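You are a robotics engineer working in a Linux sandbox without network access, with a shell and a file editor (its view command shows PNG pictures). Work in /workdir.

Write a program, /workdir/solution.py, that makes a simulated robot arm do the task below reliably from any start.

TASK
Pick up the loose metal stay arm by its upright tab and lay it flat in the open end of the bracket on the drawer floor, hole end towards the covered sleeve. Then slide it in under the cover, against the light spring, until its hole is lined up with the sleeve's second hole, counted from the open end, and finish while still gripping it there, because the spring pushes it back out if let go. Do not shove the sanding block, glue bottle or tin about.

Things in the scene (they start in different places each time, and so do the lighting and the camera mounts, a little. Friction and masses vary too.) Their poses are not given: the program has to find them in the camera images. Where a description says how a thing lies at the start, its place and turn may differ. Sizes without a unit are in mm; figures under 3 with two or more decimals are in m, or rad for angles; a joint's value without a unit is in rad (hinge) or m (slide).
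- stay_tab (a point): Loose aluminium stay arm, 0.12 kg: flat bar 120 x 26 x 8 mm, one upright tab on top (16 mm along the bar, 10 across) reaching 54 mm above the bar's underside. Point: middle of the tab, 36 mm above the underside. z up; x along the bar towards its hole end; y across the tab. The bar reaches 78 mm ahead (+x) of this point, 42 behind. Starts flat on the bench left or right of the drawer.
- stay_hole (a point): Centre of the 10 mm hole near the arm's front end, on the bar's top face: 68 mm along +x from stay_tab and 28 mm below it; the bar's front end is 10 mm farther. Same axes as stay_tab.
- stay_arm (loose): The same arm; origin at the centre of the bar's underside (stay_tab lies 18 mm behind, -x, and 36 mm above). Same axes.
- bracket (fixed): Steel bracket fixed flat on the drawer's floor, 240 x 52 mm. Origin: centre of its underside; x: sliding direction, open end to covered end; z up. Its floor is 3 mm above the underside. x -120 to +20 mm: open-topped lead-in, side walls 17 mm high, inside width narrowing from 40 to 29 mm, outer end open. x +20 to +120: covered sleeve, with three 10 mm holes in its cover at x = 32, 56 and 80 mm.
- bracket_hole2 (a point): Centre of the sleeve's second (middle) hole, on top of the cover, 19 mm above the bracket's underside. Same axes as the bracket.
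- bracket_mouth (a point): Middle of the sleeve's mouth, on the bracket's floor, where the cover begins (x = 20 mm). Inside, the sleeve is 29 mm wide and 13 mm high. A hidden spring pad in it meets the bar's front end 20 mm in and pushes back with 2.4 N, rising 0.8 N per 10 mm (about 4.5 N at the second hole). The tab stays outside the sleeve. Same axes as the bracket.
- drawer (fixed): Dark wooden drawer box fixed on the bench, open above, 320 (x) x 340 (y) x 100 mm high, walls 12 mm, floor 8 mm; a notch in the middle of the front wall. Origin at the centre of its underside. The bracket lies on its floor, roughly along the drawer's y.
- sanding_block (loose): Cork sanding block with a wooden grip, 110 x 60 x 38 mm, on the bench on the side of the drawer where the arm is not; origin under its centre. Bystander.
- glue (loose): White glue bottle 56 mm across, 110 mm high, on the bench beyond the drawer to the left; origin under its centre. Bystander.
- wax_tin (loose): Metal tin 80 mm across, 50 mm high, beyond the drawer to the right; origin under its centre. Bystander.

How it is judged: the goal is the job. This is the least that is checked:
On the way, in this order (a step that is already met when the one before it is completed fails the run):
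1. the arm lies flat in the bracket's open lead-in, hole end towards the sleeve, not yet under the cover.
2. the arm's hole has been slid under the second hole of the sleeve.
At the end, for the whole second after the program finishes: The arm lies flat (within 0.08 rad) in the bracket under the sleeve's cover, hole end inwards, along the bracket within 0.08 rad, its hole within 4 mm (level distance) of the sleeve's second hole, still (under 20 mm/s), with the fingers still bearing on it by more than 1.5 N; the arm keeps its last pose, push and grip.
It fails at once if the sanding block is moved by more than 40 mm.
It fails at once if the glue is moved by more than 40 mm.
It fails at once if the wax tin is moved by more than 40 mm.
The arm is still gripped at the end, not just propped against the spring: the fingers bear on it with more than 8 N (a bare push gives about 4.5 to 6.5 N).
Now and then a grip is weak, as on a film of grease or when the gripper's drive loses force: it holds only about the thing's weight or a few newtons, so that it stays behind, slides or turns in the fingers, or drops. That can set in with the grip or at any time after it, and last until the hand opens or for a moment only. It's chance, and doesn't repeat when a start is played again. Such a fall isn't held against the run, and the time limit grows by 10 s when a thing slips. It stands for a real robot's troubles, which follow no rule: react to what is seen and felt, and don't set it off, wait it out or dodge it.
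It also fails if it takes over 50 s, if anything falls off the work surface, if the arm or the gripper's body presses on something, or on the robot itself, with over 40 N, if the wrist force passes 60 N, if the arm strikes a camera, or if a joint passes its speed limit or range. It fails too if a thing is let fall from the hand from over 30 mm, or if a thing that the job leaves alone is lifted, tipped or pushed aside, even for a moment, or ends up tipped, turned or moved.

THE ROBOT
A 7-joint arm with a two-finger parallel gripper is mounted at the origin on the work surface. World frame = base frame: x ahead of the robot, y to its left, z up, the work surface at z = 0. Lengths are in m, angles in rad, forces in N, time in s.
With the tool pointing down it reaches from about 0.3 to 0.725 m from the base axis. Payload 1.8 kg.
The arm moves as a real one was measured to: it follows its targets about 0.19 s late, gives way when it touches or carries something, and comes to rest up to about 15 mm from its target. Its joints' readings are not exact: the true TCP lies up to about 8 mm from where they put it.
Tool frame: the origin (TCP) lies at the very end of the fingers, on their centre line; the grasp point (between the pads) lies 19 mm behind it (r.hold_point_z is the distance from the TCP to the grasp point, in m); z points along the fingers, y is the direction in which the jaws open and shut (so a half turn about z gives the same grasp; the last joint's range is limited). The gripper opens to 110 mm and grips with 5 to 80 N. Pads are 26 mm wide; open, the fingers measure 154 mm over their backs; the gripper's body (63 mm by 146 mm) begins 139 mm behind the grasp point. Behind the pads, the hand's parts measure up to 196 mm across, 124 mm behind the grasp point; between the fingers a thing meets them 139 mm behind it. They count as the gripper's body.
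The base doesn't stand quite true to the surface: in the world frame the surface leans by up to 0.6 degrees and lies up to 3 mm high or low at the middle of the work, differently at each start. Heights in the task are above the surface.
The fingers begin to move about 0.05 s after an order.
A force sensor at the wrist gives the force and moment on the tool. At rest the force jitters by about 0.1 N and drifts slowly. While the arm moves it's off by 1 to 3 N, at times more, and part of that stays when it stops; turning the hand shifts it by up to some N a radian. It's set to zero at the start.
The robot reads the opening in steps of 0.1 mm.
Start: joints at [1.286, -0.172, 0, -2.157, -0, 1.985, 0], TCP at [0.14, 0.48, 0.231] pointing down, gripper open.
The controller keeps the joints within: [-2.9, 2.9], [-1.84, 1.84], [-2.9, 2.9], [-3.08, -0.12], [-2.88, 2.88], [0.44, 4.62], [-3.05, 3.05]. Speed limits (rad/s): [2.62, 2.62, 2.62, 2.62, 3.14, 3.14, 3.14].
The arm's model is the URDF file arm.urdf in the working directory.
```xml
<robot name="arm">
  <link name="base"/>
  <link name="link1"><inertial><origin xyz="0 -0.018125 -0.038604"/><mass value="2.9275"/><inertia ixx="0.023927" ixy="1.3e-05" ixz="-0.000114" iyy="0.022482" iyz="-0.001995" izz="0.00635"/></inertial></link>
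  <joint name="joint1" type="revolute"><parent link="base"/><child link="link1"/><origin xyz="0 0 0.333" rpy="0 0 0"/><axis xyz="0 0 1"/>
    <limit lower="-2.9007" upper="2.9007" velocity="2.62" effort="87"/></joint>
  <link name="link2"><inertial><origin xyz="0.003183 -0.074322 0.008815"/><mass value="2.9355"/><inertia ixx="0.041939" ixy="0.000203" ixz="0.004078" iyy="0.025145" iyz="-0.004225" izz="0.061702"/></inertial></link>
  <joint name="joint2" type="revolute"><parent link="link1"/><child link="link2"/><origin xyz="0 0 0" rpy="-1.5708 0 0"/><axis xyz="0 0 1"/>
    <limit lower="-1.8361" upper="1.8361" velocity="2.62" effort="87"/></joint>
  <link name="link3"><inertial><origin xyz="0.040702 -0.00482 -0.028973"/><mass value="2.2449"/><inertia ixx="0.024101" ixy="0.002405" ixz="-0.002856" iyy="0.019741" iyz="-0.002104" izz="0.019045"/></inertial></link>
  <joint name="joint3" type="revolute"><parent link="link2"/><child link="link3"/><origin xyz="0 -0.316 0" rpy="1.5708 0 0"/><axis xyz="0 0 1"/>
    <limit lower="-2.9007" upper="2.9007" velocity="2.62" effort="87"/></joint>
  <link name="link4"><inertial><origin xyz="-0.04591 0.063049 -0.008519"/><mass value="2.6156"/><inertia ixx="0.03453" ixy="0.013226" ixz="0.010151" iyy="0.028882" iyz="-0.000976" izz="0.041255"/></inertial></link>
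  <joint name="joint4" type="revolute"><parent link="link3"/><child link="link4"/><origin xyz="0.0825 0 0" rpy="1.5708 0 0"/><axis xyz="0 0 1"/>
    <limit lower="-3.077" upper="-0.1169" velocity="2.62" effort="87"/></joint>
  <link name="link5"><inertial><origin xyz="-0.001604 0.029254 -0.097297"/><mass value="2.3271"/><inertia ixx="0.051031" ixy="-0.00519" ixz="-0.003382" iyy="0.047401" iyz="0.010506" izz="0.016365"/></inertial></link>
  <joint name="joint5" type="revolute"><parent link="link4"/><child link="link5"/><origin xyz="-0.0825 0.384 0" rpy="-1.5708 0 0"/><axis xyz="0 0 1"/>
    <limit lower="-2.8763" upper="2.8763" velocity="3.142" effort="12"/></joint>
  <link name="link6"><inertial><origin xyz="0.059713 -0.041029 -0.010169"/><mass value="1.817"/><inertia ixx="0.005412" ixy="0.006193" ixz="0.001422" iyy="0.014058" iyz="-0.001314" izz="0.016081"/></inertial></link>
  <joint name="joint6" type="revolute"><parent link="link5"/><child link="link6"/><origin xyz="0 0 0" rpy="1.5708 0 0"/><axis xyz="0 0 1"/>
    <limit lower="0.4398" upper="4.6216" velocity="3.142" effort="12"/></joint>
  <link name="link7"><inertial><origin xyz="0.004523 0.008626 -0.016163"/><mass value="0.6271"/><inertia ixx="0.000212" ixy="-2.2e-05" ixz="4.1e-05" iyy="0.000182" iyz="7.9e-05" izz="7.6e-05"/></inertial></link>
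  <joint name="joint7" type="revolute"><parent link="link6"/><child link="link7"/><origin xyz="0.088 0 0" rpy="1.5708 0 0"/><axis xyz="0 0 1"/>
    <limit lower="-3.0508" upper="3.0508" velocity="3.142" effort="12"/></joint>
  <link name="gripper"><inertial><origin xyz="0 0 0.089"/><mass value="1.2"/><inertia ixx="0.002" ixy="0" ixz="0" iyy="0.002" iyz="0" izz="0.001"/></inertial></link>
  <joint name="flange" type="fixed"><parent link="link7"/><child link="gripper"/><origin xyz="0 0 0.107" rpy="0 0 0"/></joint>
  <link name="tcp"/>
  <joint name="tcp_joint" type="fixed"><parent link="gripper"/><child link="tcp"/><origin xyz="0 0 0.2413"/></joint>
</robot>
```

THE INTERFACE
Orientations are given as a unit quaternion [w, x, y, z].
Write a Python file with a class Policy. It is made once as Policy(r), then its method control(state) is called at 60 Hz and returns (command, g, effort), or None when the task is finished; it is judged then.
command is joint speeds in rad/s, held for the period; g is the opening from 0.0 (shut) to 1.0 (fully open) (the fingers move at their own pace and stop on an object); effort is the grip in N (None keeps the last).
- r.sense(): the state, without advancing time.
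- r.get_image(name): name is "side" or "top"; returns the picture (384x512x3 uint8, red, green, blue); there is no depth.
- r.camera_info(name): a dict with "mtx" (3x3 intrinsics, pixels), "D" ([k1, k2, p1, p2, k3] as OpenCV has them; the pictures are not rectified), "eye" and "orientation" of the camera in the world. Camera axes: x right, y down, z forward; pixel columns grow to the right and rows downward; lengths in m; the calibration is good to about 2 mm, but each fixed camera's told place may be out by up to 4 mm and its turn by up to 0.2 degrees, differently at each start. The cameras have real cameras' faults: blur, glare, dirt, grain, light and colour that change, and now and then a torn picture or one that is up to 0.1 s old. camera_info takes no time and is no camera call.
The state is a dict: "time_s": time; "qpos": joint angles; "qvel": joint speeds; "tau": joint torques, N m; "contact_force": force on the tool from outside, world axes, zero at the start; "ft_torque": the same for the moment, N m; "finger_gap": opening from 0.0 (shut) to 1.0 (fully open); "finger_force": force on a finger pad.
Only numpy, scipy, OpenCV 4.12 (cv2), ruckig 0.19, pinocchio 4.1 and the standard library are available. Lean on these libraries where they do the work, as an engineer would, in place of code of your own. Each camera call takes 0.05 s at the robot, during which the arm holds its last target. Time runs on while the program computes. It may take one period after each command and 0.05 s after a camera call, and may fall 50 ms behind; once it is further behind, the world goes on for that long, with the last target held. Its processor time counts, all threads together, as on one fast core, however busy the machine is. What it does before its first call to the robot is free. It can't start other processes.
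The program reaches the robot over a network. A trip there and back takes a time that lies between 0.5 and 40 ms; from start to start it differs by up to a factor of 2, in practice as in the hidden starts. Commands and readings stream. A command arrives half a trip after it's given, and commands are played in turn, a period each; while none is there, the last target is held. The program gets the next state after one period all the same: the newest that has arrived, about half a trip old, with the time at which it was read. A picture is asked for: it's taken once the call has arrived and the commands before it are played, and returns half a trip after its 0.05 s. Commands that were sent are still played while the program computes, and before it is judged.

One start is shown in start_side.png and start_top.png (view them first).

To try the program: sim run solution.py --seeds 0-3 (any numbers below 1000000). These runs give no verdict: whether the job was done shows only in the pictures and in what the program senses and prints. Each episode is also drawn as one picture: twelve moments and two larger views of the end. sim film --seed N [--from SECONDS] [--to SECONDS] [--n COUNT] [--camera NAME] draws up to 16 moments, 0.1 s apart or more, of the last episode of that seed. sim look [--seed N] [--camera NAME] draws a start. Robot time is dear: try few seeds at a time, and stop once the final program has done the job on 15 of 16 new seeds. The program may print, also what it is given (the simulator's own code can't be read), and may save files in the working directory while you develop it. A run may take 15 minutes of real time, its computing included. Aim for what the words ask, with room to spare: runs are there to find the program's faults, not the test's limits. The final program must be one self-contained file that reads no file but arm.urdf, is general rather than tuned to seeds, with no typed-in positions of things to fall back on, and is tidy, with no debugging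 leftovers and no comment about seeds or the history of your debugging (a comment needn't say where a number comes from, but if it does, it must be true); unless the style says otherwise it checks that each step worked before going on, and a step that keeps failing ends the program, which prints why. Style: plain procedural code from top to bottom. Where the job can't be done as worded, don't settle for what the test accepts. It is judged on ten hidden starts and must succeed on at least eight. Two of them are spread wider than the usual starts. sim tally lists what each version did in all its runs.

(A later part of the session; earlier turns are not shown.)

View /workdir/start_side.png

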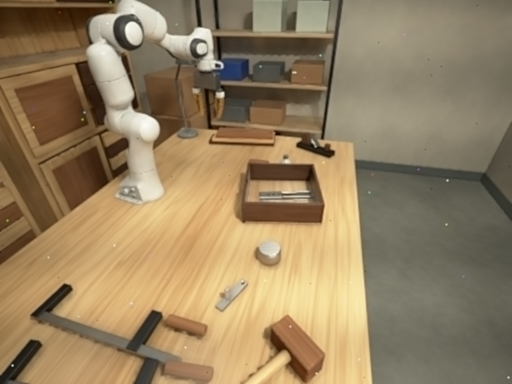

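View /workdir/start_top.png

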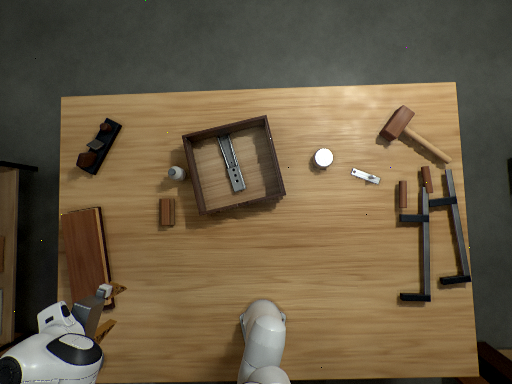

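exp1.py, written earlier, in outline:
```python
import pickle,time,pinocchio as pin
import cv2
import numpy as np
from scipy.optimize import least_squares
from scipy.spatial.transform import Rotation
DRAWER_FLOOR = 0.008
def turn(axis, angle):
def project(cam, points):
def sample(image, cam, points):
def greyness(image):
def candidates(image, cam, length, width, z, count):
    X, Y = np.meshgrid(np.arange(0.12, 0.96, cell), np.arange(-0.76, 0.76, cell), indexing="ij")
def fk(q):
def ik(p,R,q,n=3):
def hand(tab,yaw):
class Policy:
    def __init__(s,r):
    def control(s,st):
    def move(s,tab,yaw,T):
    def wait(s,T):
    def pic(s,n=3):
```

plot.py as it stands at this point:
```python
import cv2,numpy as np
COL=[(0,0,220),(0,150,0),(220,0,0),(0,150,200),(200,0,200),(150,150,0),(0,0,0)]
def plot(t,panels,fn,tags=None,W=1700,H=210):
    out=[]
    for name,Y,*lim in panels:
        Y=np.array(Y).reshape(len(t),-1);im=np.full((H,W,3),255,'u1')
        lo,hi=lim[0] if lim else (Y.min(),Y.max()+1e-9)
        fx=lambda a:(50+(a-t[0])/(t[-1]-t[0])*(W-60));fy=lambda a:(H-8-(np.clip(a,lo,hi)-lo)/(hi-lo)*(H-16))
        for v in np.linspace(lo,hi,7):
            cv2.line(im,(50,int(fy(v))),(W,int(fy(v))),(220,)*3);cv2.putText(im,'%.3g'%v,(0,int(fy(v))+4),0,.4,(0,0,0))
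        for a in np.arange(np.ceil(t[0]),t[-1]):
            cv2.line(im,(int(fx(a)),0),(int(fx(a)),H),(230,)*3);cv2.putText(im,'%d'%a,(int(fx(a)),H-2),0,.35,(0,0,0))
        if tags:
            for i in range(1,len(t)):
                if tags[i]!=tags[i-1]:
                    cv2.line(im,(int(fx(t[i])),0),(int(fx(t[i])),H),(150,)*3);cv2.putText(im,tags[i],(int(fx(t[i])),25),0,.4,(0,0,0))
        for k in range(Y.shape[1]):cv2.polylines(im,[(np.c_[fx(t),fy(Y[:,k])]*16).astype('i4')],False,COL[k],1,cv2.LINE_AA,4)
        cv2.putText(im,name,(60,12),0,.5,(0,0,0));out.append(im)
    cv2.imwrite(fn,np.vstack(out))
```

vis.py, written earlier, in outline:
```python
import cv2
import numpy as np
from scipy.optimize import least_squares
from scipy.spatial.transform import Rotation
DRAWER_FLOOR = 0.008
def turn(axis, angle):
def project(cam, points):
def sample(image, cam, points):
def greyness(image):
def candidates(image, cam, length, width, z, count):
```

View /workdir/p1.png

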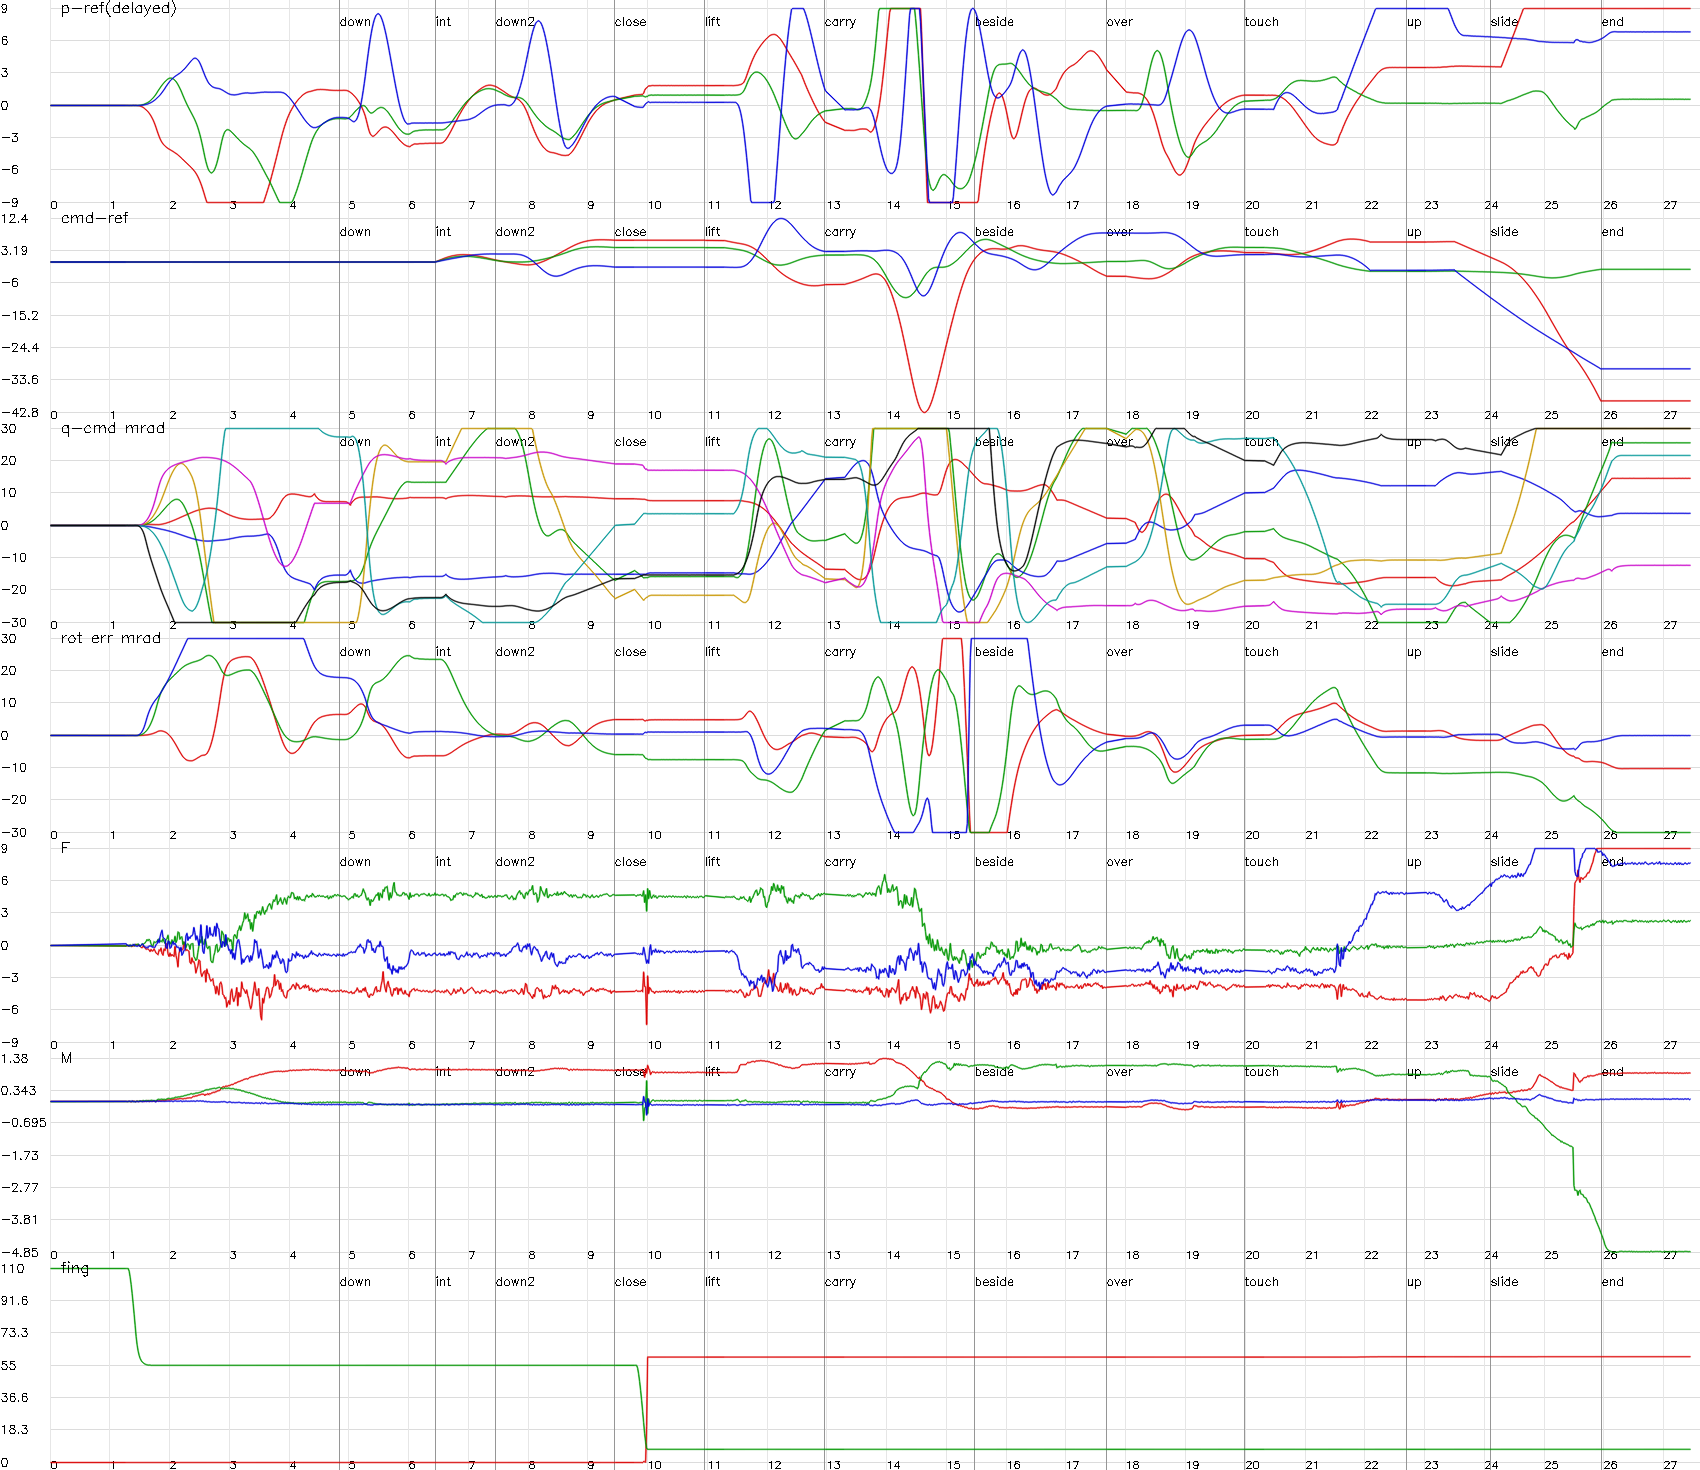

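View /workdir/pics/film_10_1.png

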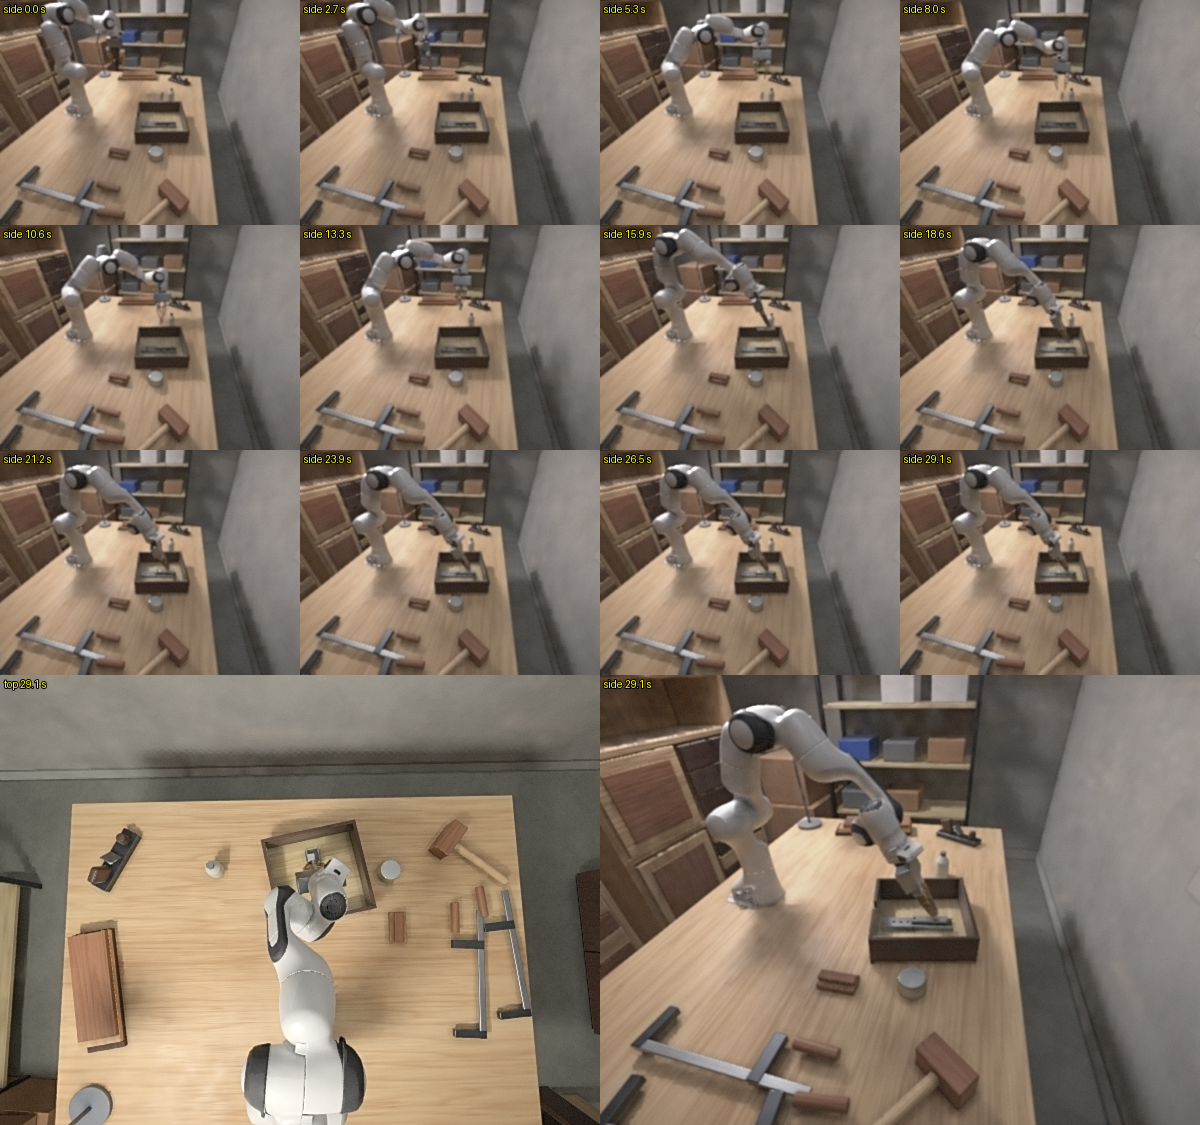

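```bash
cd /workdir; cat > servo_t.py <<'E'
from exp1 import M,DA,TCP,fk,pin,np,DT,turn,Rotation
from plot import plot
import sys
FL=M.getFrameId('gripper')
KQ=np.array([40,30,50,25,35,25,10.]);DQ=np.array([6,7.4,6,5.5,3.8,1.8,1.25]);FC=np.array([.75,1.15,.55,.87,.85,.78,.35])
def imp(q):
    J=pin.computeFrameJacobian(M,DA,q,FL,pin.LOCAL_WORLD_ALIGNED)
    return np.diag(KQ)+J.T@np.diag([400]*3+[15]*3)@J,np.diag(DQ)+J.T@np.diag([37]*3+[2]*3)@J
def ik(p,R,q,n=2,post=0):
    q=q.copy()
    for _ in range(n):
        p0,R0=fk(q);J=pin.computeFrameJacobian(M,DA,q,TCP,pin.LOCAL_WORLD_ALIGNED)
        e=np.r_[p-p0,pin.log3(R@R0.T)];Ji=J.T@np.linalg.inv(J@J.T+1e-5*np.eye(6))
        z=np.zeros(7);z[[2,4]]=-post*q[[2,4]];d=Ji@e+z-Ji@J@z
        q+=d/max(1,abs(d).max()/.2)
    return q
def hand(tab,yaw,lean):
    R=turn('z',yaw+np.pi)@turn('y',-lean)@turn('x',np.pi);return tab+R[:,2]*.0189,R
def trial(seed,comp,e0,ki,kp,T,ec,show=False):
    rg=np.random.default_rng(seed);x=rg.uniform(.52,.74);p=np.array([x,rg.uniform(-.1,.1),.19]);yaw=np.pi+rg.uniform(-.3,.3);lean=.31+(x-.44)/1.2
    qr=ik(*hand(p,yaw,lean),np.array([0,.2,0,-2.2,0,2.7,0]),60,.3);ex=np.array([np.cos(yaw),np.sin(yaw),0]);Z=np.array([0,0,1.]);ey=np.cross(Z,ex)
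    Q=[qr];ends=[]
    for d,Tm,w in[(-.11*Z,1,.7),(ey*rg.uniform(-.008,.008)+ex*rg.uniform(-.006,.006),.5,.5),(-.025*Z,1.5,.3),(ex*.06,3,.6),(ex*.002,.4,.5)]:
        n=int(Tm*60)
        for i in range(1,n+1):
            u=i/n;u=u*u*(3-2*u);Q.append(ik(*hand(p+d*u,yaw,lean),Q[-1]))
        p=p+d;Q+=[Q[-1]]*int(w*60);ends.append(len(Q)-2)
    fc=FC*rg.uniform(.8,1.25,7);bias=rg.normal(0,1,7)*[.1,.35,.15,.25,.04,.08,.03];dl=rg.integers(4,7)
    q=qr+rg.normal(0,.004,7);v=np.zeros(7);C=[qr]*dl;qc=qr;I=np.zeros(7);E=[];f=np.zeros(7);vp=np.zeros(7);VV=[]
    for k in range(len(Q)):
        r=Q[k];vr=(r-Q[max(k-1,0)])/DT;ar=(vr-vp)/DT;vp=vr;rd=Q[max(k-5,0)];e=rd-q
        K,D=imp(r);Mm=pin.crba(M,DA,r)+.1*np.eye(7)
        I+=ki*DT*K@np.clip(e,-ec,ec)
        tau=D@vr+Mm@ar+comp*FC*np.tanh((vr*T+e)/e0)+I
        des=r+kp*e+np.linalg.solve(K,tau);qc=qc+np.clip(des-qc,-DT,DT);C.append(qc)
        a,b=fk(q),fk(rd);E.append(np.r_[(a[0]-b[0])@np.c_[ex,ey,Z],pin.log3(a[1]@b[1].T)]*1000);VV.append(v)
        K,D=imp(q);h=DT/4;A=np.linalg.inv(Mm+h*D)
        for s in range(4):
            c=C[-dl-1]+(C[-dl]-C[-dl-1])*(s+1)/4
            v0=A@(Mm@v+h*(K@(c-q)+bias))
            for it in range(6):
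                for j in range(7):f[j]=min(max(f[j]-(v0[j]+h*A[j]@f)/(h*A[j,j]),-fc[j]),fc[j])
            v=v0+h*A@f;q=q+h*v
    E=np.array(E)
    if show:plot(np.arange(len(E))*DT,[('p',E[:,:3],(-3,3)),('r',E[:,3:],(-12,12)),('v',VV,(-.1,.1))],'p0.png')
    return np.r_[np.sqrt((E[ends,:3]**2).sum(1)),np.abs(E[ends[1]:,:3]).max(0),np.abs(E[ends[1]:,3:]).max()]
def job(a):return a,np.mean([trial(s,*a) for s in range(6)],0)
if __name__=='__main__':
    from multiprocessing import Pool
    np.set_printoptions(precision=2,suppress=True,linewidth=180)
    for a,r in Pool(4).map(job,eval(sys.argv[1])):print(a,r)
E
export OMP_NUM_THREADS=1 OPENBLAS_NUM_THREADS=1; time python3 servo_t.py "[(0,1,2,0,.1,1)]+[(c,e0,ki,kp,T,.004) for c in (.7,.9) for e0 in (.0007,.002) for ki in (2,4) for kp in (0,.5) for T in (.15,.4)]"
```

```text
(0, 1, 2, 0, 0.1, 1) [ 2.46  1.74  1.43  0.28  0.33  6.95  2.78  6.64 11.05]
(0.7, 0.0007, 2, 0, 0.15, 0.004) [1.67 1.22 0.71 0.22 0.15 3.03 1.33 2.21 4.52]
(0.7, 0.0007, 2, 0, 0.4, 0.004) [1.69 1.2  0.61 0.19 0.16 2.84 1.27 2.26 4.47]
(0.7, 0.0007, 2, 0.5, 0.15, 0.004) [0.8  0.97 0.78 0.26 0.16 2.23 1.07 2.02 3.48]
(0.7, 0.0007, 2, 0.5, 0.4, 0.004) [0.8  0.97 0.7  0.24 0.16 2.14 0.99 2.02 3.48]
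(0.7, 0.0007, 4, 0, 0.15, 0.004) [0.76 0.87 0.93 0.23 0.37 3.45 1.99 1.99 7.63]
(0.7, 0.0007, 4, 0, 0.4, 0.004) [0.71 0.88 0.96 0.18 0.34 3.1  2.13 2.04 7.43]
(0.7, 0.0007, 4, 0.5, 0.15, 0.004) [0.6  0.94 0.63 0.17 0.25 2.58 1.29 1.89 4.32]
(0.7, 0.0007, 4, 0.5, 0.4, 0.004) [0.55 0.89 0.52 0.13 0.26 2.42 1.36 1.91 4.35]
(0.7, 0.002, 2, 0, 0.15, 0.004) [1.84 1.15 1.03 0.5  0.22 3.47 1.51 2.26 4.6 ]
(0.7, 0.002, 2, 0, 0.4, 0.004) [1.87 1.16 0.73 0.34 0.2  3.08 1.4  2.18 4.39]
(0.7, 0.002, 2, 0.5, 0.15, 0.004) [0.99 0.93 1.12 0.54 0.2  2.57 1.26 2.18 3.43]
(0.7, 0.002, 2, 0.5, 0.4, 0.004) [1.03 0.92 0.76 0.38 0.21 2.31 1.09 1.96 3.17]
(0.7, 0.002, 4, 0, 0.15, 0.004) [0.72 0.96 1.11 0.38 0.46 4.12 2.35 2.3  8.83]
(0.7, 0.002, 4, 0, 0.4, 0.004) [0.73 1.01 1.11 0.25 0.45 3.73 2.58 2.14 8.02]
(0.7, 0.002, 4, 0.5, 0.15, 0.004) [0.68 0.81 0.88 0.41 0.43 2.77 1.4  2.2  4.77]
(0.7, 0.002, 4, 0.5, 0.4, 0.004) [0.66 0.88 0.76 0.23 0.4  2.46 1.33 2.05 4.52]
(0.9, 0.0007, 2, 0, 0.15, 0.004) [0.86 0.59 0.72 0.23 0.15 1.75 0.96 1.14 3.77]
(0.9, 0.0007, 2, 0, 0.4, 0.004) [0.83 0.56 0.66 0.19 0.17 1.57 0.81 1.14 3.34]
(0.9, 0.0007, 2, 0.5, 0.15, 0.004) [0.49 0.48 0.42 0.21 0.16 1.25 0.73 0.97 2.37]
(0.9, 0.0007, 2, 0.5, 0.4, 0.004) [0.49 0.43 0.39 0.18 0.17 1.18 0.56 0.97 2.13]
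(0.9, 0.0007, 4, 0, 0.15, 0.004) [0.73 0.51 0.44 0.22 0.33 1.89 1.3  1.46 4.17]
(0.9, 0.0007, 4, 0, 0.4, 0.004) [0.72 0.65 0.52 0.18 0.27 1.53 1.26 1.59 4.01]
(0.9, 0.0007, 4, 0.5, 0.15, 0.004) [0.41 0.45 0.24 0.17 0.27 1.46 0.97 0.97 2.89]
(0.9, 0.0007, 4, 0.5, 0.4, 0.004) [0.42 0.39 0.27 0.14 0.25 1.36 0.79 0.9  2.79]
(0.9, 0.002, 2, 0, 0.15, 0.004) [0.86 1.13 1.22 0.62 0.26 2.18 1.32 1.48 4.98]
(0.9, 0.002, 2, 0, 0.4, 0.004) [0.87 1.15 0.83 0.37 0.21 1.83 1.09 1.28 4.26]
(0.9, 0.002, 2, 0.5, 0.15, 0.004) [0.68 0.7  0.92 0.57 0.26 1.68 0.99 1.3  3.18]
(0.9, 0.002, 2, 0.5, 0.4, 0.004) [0.67 0.71 0.69 0.34 0.21 1.37 0.77 0.98 2.76]
(0.9, 0.002, 4, 0, 0.15, 0.004) [0.53 0.69 0.61 0.47 0.57 2.58 1.8  1.91 6.15]
(0.9, 0.002, 4, 0, 0.4, 0.004) [0.6  0.62 0.49 0.26 0.45 2.29 1.6  1.38 5.11]
(0.9, 0.002, 4, 0.5, 0.15, 0.004) [0.62 0.58 0.55 0.46 0.48 1.83 1.19 1.43 3.61]
(0.9, 0.002, 4, 0.5, 0.4, 0.004) [0.64 0.63 0.5  0.24 0.41 1.67 0.85 1.2  3.43]

real	0m20.785s
user	1m13.381s
sys	0m0.184s
```

```bash
cd /workdir; cat > vis2.py <<'E'
from vis import *
import pinocchio as pin

def level_pose(x, y, z, yaw):
    return pin.SE3(turn("z", yaw), np.array([x, y, z]))

def patch(image, cam, pose, xs, ys, z):
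    """The picture as seen on a grid in the plane at height z of a thing's own frame."""
    X, Y = np.meshgrid(xs, ys, indexing="ij")
    return sample(image, cam, np.dstack([X, Y, np.full_like(X, z)]) @ pose.rotation.T + pose.translation)

def soft(depth):
    """Coverage of a blurred edge, from the depth inside it."""
    return 0.5 + 0.5 * np.tanh(depth / 0.0025)

def fit_outline(grey, cam, guess, length, width, z):
    xs = np.arange(-length / 2 - 0.012, length / 2 + 0.0121, 0.002)
    ys = np.arange(-width / 2 - 0.012, width / 2 + 0.0121, 0.002)
    seen = patch(grey, cam, level_pose(guess[0], guess[1], 0, guess[2]), xs, ys, z).ravel()
    X, Y = (a.ravel() for a in np.meshgrid(xs, ys, indexing="ij"))

    def misfit(p):
        along, across = X - p[0] + p[2] * Y, Y - p[1] - p[2] * X
        shape = soft(length / 2 - abs(along)) * soft(width / 2 + p[3] - abs(across))
        basis = np.column_stack([shape, shape * X, np.ones_like(X), X, X * X])
        return basis @ np.linalg.lstsq(basis, seen, rcond=None)[0] - seen

    p = least_squares(misfit, np.zeros(4), x_scale=[1, 1, 10, 1], max_nfev=12).x
    x, y, _ = level_pose(guess[0], guess[1], 0, guess[2]) * np.array([p[0], p[1], 0])
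    return np.array([x, y, guess[2] + p[2]]), p[3]

def match_holes(light, cam, pose, holes, z, reach):
    """Shift (along, across) at which dark 10 mm holes best match the picture, and the match's score."""
    step = 0.0005
    xs = np.arange(min(holes) - 0.009, max(holes) + 0.0091, step)
    ys = np.arange(-0.009, 0.0091, step)
    X, Y = np.meshgrid(xs, ys, indexing="ij")
    model = -sum(soft(0.005 - np.hypot(X - h, Y)) for h in holes)
    nx, ny = round(reach / step), 8
    seen = patch(light, cam, pose, xs[0] + step * np.arange(-nx, len(xs) + nx), ys[0] + step * np.arange(-ny, len(ys) + ny), z)
    score = cv2.matchTemplate(seen, model.astype(np.float32), cv2.TM_CCOEFF_NORMED)
    i, j = np.unravel_index(score.argmax(), score.shape)
    return np.array([(i - nx) * step, (j - ny) * step, 0]), score[i, j]

def locate(im,cam,guess,L,W,zb,zs,holes,zh,reach):
    g,dw=fit_outline(greyness(im),cam,guess,L,W,zb+zs)
    res=[]
    for f in (0,np.pi):
        pose=level_pose(g[0],g[1],zb,g[2]+f);res.append((pose,)+match_holes(im.mean(2),cam,pose,holes,zh,reach))
    res.sort(key=lambda a:-a[2])
    return res[0],res[1][2],dw
E
cat > t2.py <<'E'
from vis2 import *
import pickle,glob,time
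np.set_printoptions(precision=3,suppress=True,linewidth=200)
S=[]
for f in sorted(glob.glob('d/g_*.pkl')):
    D=pickle.load(open(f,'rb')); S.append((np.mean(D['top'],0).astype('f4'),D['top_info']))
cam=dict(S[1][1]);cam['eye']=np.array([.44,-.016,1.207])
S+=[(cv2.imread('pics/look_%d.png'%i)[...,::-1].astype('f4'),cam) for i in range(1,41)]
def job(a):
    im,cam=a;cv2.setNumThreads(1)
    c=candidates(im,cam,.12,.026,.005,2);b=candidates(im,cam,.24,.052,.02,1)
    (p,s,sc),o,dw=locate(im,cam,c[0][0],.12,.026,0,.005,[.05],.008,.004)
    (p2,s2,sc2),o2,dw2=locate(im,cam,b[0][0],.24,.052,.008,.005,[.032,.056,.08],.019,.01)
    yw=lambda p:np.degrees(np.arctan2(p.rotation[1,0],p.rotation[0,0]))%360
    t='%s %4.0f m%.2f/%.2f h%.2f/%.2f %s dw%.1f | %s %4.0f m%.2f h%.2f/%.2f %s dw%.1f'%(p.translation[:2],yw(p),c[0][1],c[1][1],sc,o,s[:2]*1e3,dw*1e3,p2.translation[:2],yw(p2),b[0][1],sc2,o2,s2[:2]*1e3,dw2*1e3)
    return t,patch(im,cam,p,np.arange(-.08,.08,.001),np.arange(-.03,.03,.001),.008),patch(im,cam,p2*pin.SE3(np.eye(3),s2*[1,0,0]),np.arange(-.15,.15,.001),np.arange(-.04,.04,.001),.019)
from multiprocessing import Pool
R=Pool(4).map(job,S)
for r in R:print(r[0])
A=[np.vstack([np.pad(r[1],((0,0),(10,10),(0,0))),r[2]]) for r in R]
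cv2.imwrite('z1.png',np.vstack([np.hstack(A[i:i+24]) for i in (0,24)])[...,::-1].astype('u1'))
cv2.imwrite('z2.png',cv2.resize(np.mean(A,0).transpose(1,0,2),None,fx=4,fy=4)[...,::-1].astype('u1'))
E
export OMP_NUM_THREADS=1 OPENBLAS_NUM_THREADS=1; python3 t2.py
```

View /workdir/z1.png

View /workdir/z2.png

```text
[ 0.374 -0.413]   93 m0.93/0.83 h0.96/0.03 [-1.5 -0.5] dw0.9 | [0.569 0.077]  162 m0.92 h0.93/0.01 [-0.5  0.5] dw-0.3
[ 0.513 -0.38 ]   98 m0.95/0.81 h0.93/-0.21 [0. 0.] dw0.6 | [0.512 0.084]  176 m0.95 h0.95/-0.04 [-1.  0.] dw-0.5
[0.584 0.341]   95 m0.97/0.86 h0.98/0.00 [0.  0.5] dw0.7 | [ 0.624 -0.08 ]  190 m0.98 h0.96/0.12 [-0.5  0. ] dw-0.5
[ 0.545 -0.326]   75 m0.94/0.79 h0.92/0.05 [-1.   0.5] dw1.6 | [0.486 0.047]  172 m0.90 h0.85/0.14 [-0.5 -1. ] dw0.1
[ 0.347 -0.278]   67 m0.92/0.84 h0.93/-0.26 [-1.   0.5] dw2.0 | [0.538 0.004]  167 m0.94 h0.90/-0.08 [-0.5 -0.5] dw-0.6
[0.44  0.359]  123 m0.95/0.84 h0.87/-0.13 [1.  0.5] dw1.3 | [0.688 0.015]  163 m0.94 h0.95/0.39 [1.  0.5] dw-0.8
[ 0.405 -0.312]  135 m0.94/0.82 h0.92/-0.17 [0. 1.] dw1.7 | [0.548 0.084]  174 m0.91 h0.95/0.06 [-1.5  0. ] dw-0.4
[0.501 0.349]   85 m0.96/0.83 h0.89/0.11 [-0.5 -1. ] dw1.0 | [ 0.616 -0.05 ]  179 m0.90 h0.93/0.23 [-0.5  0. ] dw-0.6
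[ 0.394 -0.308]  105 m0.91/0.85 h0.93/-0.28 [-3.   1.5] dw2.3 | [0.549 0.085]  191 m0.97 h0.92/0.17 [0.5 1.5] dw-0.3
[ 0.425 -0.265]  118 m0.95/0.84 h0.93/-0.07 [-1.  -0.5] dw1.1 | [0.595 0.055]  165 m0.97 h0.97/0.14 [-1.   0.5] dw-0.6
[0.408 0.382]   77 m0.92/0.84 h0.91/-0.33 [ 1.5 -0.5] dw1.5 | [ 0.557 -0.021]  191 m0.93 h0.92/0.30 [-0.5 -0.5] dw-0.4
[0.552 0.447]  125 m0.90/0.84 h0.95/0.23 [1.5 0. ] dw2.3 | [0.593 0.117]  165 m0.95 h0.94/0.22 [-1.5  1. ] dw-0.8
[ 0.479 -0.273]  120 m0.95/0.82 h0.81/0.03 [ 0.  -1.5] dw1.0 | [0.454 0.087]  173 m0.93 h0.96/-0.01 [-1.   0.5] dw-0.3
[ 0.394 -0.27 ]  158 m0.93/0.80 h0.84/0.35 [-2.5  0. ] dw1.0 | [0.534 0.004]  184 m0.93 h0.93/0.07 [-2.   0.5] dw-0.7
[0.404 0.336]  100 m0.97/0.80 h0.83/0.27 [-2.   0.5] dw1.0 | [0.631 0.048]  180 m0.96 h0.97/0.24 [0.  0.5] dw-0.5
[0.332 0.359]   90 m0.94/0.84 h0.92/0.01 [0. 1.] dw2.0 | [ 0.679 -0.111]  170 m0.88 h0.89/0.05 [1.5 0.5] dw-0.4
[0.338 0.323]  128 m0.93/0.78 h0.96/0.38 [0.5 0.5] dw1.4 | [0.614 0.069]  177 m0.94 h0.92/-0.03 [-0.5  0.5] dw-0.4
[0.33  0.304]  131 m0.93/0.84 h0.92/-0.13 [ 0.  -0.5] dw1.9 | [ 0.509 -0.119]  175 m0.95 h0.92/0.05 [-0.5  0. ] dw0.0
[ 0.455 -0.418]  117 m0.86/0.83 h0.95/-0.10 [-3.   0.5] dw3.6 | [ 0.491 -0.026]  179 m0.92 h0.96/-0.18 [-1.   0.5] dw0.0
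[0.53  0.464]  165 m0.87/0.75 h0.91/0.04 [0.  0.5] dw1.9 | [ 0.51  -0.113]  174 m0.93 h0.94/0.14 [-1.5  1. ] dw-0.9
[ 0.452 -0.348]  120 m0.95/0.85 h0.96/0.05 [-0.5  0. ] dw1.6 | [0.517 0.153]  181 m0.89 h0.96/-0.05 [ 1.5 -2. ] dw1.6
[0.517 0.439]   68 m0.90/0.80 h0.90/0.35 [2. 1.] dw1.7 | [0.484 0.016]  174 m0.96 h0.97/0.40 [-0.5  0. ] dw-0.6
[ 0.364 -0.307]  120 m0.96/0.74 h0.90/-0.11 [-2.5 -0.5] dw1.3 | [0.491 0.037]  191 m0.92 h0.95/-0.16 [-1.5  0. ] dw-1.3
[ 0.473 -0.447]   90 m0.95/0.83 h0.93/0.42 [-1.  1.] dw1.1 | [ 0.553 -0.013]  200 m0.95 h0.88/0.40 [-1.  0.] dw-0.4
[0.324 0.372]  128 m0.91/0.84 h0.97/0.25 [ 1.5 -0.5] dw2.2 | [0.593 0.128]  185 m0.95 h0.92/0.15 [-1.5  1. ] dw0.1
[ 0.335 -0.414]  138 m0.91/0.83 h0.95/0.28 [-0.5 -0.5] dw2.1 | [ 0.491 -0.108]  180 m0.96 h0.93/-0.02 [-0.5  1. ] dw-0.4
[0.411 0.42 ]   79 m0.92/0.76 h0.93/0.25 [0.5 0. ] dw1.6 | [ 0.474 -0.071]  184 m0.92 h0.95/0.07 [-1.   0.5] dw-0.8
[ 0.407 -0.311]  124 m0.86/0.83 h0.87/-0.08 [-1.5  0. ] dw1.8 | [ 0.967 -0.644]  271 m0.84 h0.26/0.20 [-2.5  2. ] dw7.9
[ 0.412 -0.392]   81 m0.96/0.82 h0.96/0.11 [-2.  0.] dw1.2 | [ 0.495 -0.02 ]  168 m0.93 h0.93/-0.09 [-1.  0.] dw-0.8
[0.534 0.298]  146 m0.91/0.83 h0.93/0.30 [0.  0.5] dw2.3 | [ 0.554 -0.005]  191 m0.95 h0.93/0.20 [-0.5  0.5] dw-0.5
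[ 0.522 -0.245]  177 m0.93/0.83 h0.93/0.34 [-1.  0.] dw1.4 | [0.491 0.007]  190 m0.95 h0.85/0.13 [-1.5  2. ] dw-0.7
[ 0.397 -0.397]  142 m0.91/0.85 h0.85/-0.03 [0.5 0. ] dw2.0 | [ 0.494 -0.035]  185 m0.95 h0.88/0.46 [0. 0.] dw-0.3
[ 0.57  -0.361]   94 m0.93/0.84 h0.71/0.16 [-1.5  0. ] dw0.4 | [ 0.518 -0.004]  192 m0.93 h0.95/-0.10 [-1.5  0. ] dw-0.6
[0.506 0.29 ]  143 m0.91/0.84 h0.97/-0.21 [1. 1.] dw1.9 | [0.577 0.02 ]  191 m0.97 h0.96/0.15 [0. 0.] dw-0.4
[ 0.568 -0.314]  140 m0.93/0.84 h0.90/-0.02 [-2.  1.] dw1.7 | [0.63  0.103]  190 m0.90 h0.86/0.13 [0.5 0.5] dw-0.5
[0.495 0.365]  130 m0.93/0.82 h0.92/-0.03 [-0.5 -0.5] dw2.1 | [0.663 0.067]  179 m0.92 h0.95/0.05 [-1.  0.] dw-0.6
[ 0.423 -0.245]   69 m0.94/0.85 h0.90/0.55 [-1.5  0.5] dw1.1 | [0.626 0.112]  185 m0.96 h0.97/-0.02 [0.  0.5] dw-0.0
[0.327 0.35 ]  116 m0.92/0.84 h0.94/-0.18 [ 0. -1.] dw1.9 | [0.601 0.015]  194 m0.90 h0.93/0.13 [-1.  0.] dw-1.0
[0.427 0.439]   96 m0.91/0.83 h0.96/0.24 [2. 0.] dw1.6 | [0.549 0.096]  194 m0.93 h0.92/-0.08 [-0.5  0.5] dw0.1
[0.399 0.384]  134 m0.91/0.81 h0.96/0.06 [0.5 0.5] dw2.2 | [0.582 0.033]  177 m0.92 h0.90/0.01 [0.5 0. ] dw-1.1
[0.524 0.36 ]   96 m0.95/0.80 h0.93/0.12 [0.5 0.5] dw0.8 | [0.517 0.013]  161 m0.96 h0.96/0.03 [-1.  0.] dw-0.1
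[ 0.463 -0.403]  112 m0.90/0.83 h0.94/-0.08 [-3.   0.5] dw2.8 | [0.455 0.162]  197 m0.93 h0.96/-0.07 [0.5 0. ] dw0.2
[0.387 0.274]  128 m0.92/0.89 h0.97/0.18 [0.5 0.5] dw1.7 | [ 0.511 -0.061]  177 m0.91 h0.95/0.14 [-2.   0.5] dw-0.3
[ 0.492 -0.374]  123 m0.94/0.85 h0.97/-0.08 [-2.5  0.5] dw1.3 | [0.524 0.126]  182 m0.94 h0.92/0.09 [ 0.  -0.5] dw-0.2
[ 0.585 -0.246]  131 m0.94/0.82 h0.98/-0.12 [-2.   0.5] dw1.6 | [0.556 0.104]  186 m0.96 h0.94/-0.00 [-0.5 -0.5] dw-0.7
[ 0.545 -0.302]  106 m0.94/0.83 h0.93/0.15 [-1.5  0.5] dw1.5 | [0.635 0.015]  182 m0.93 h0.93/-0.07 [0. 0.] dw-0.5
[ 0.449 -0.449]   78 m0.94/0.82 h0.91/0.09 [-0.5  0.5] dw1.0 | [0.484 0.108]  167 m0.95 h0.97/0.35 [-1.5  0. ] dw-0.7
[0.475 0.537]  113 m0.89/0.83 h0.93/0.06 [ 3.5 -1. ] dw2.2 | [0.456 0.162]  185 m0.94 h0.93/0.07 [1.5 0.5] dw0.3
```

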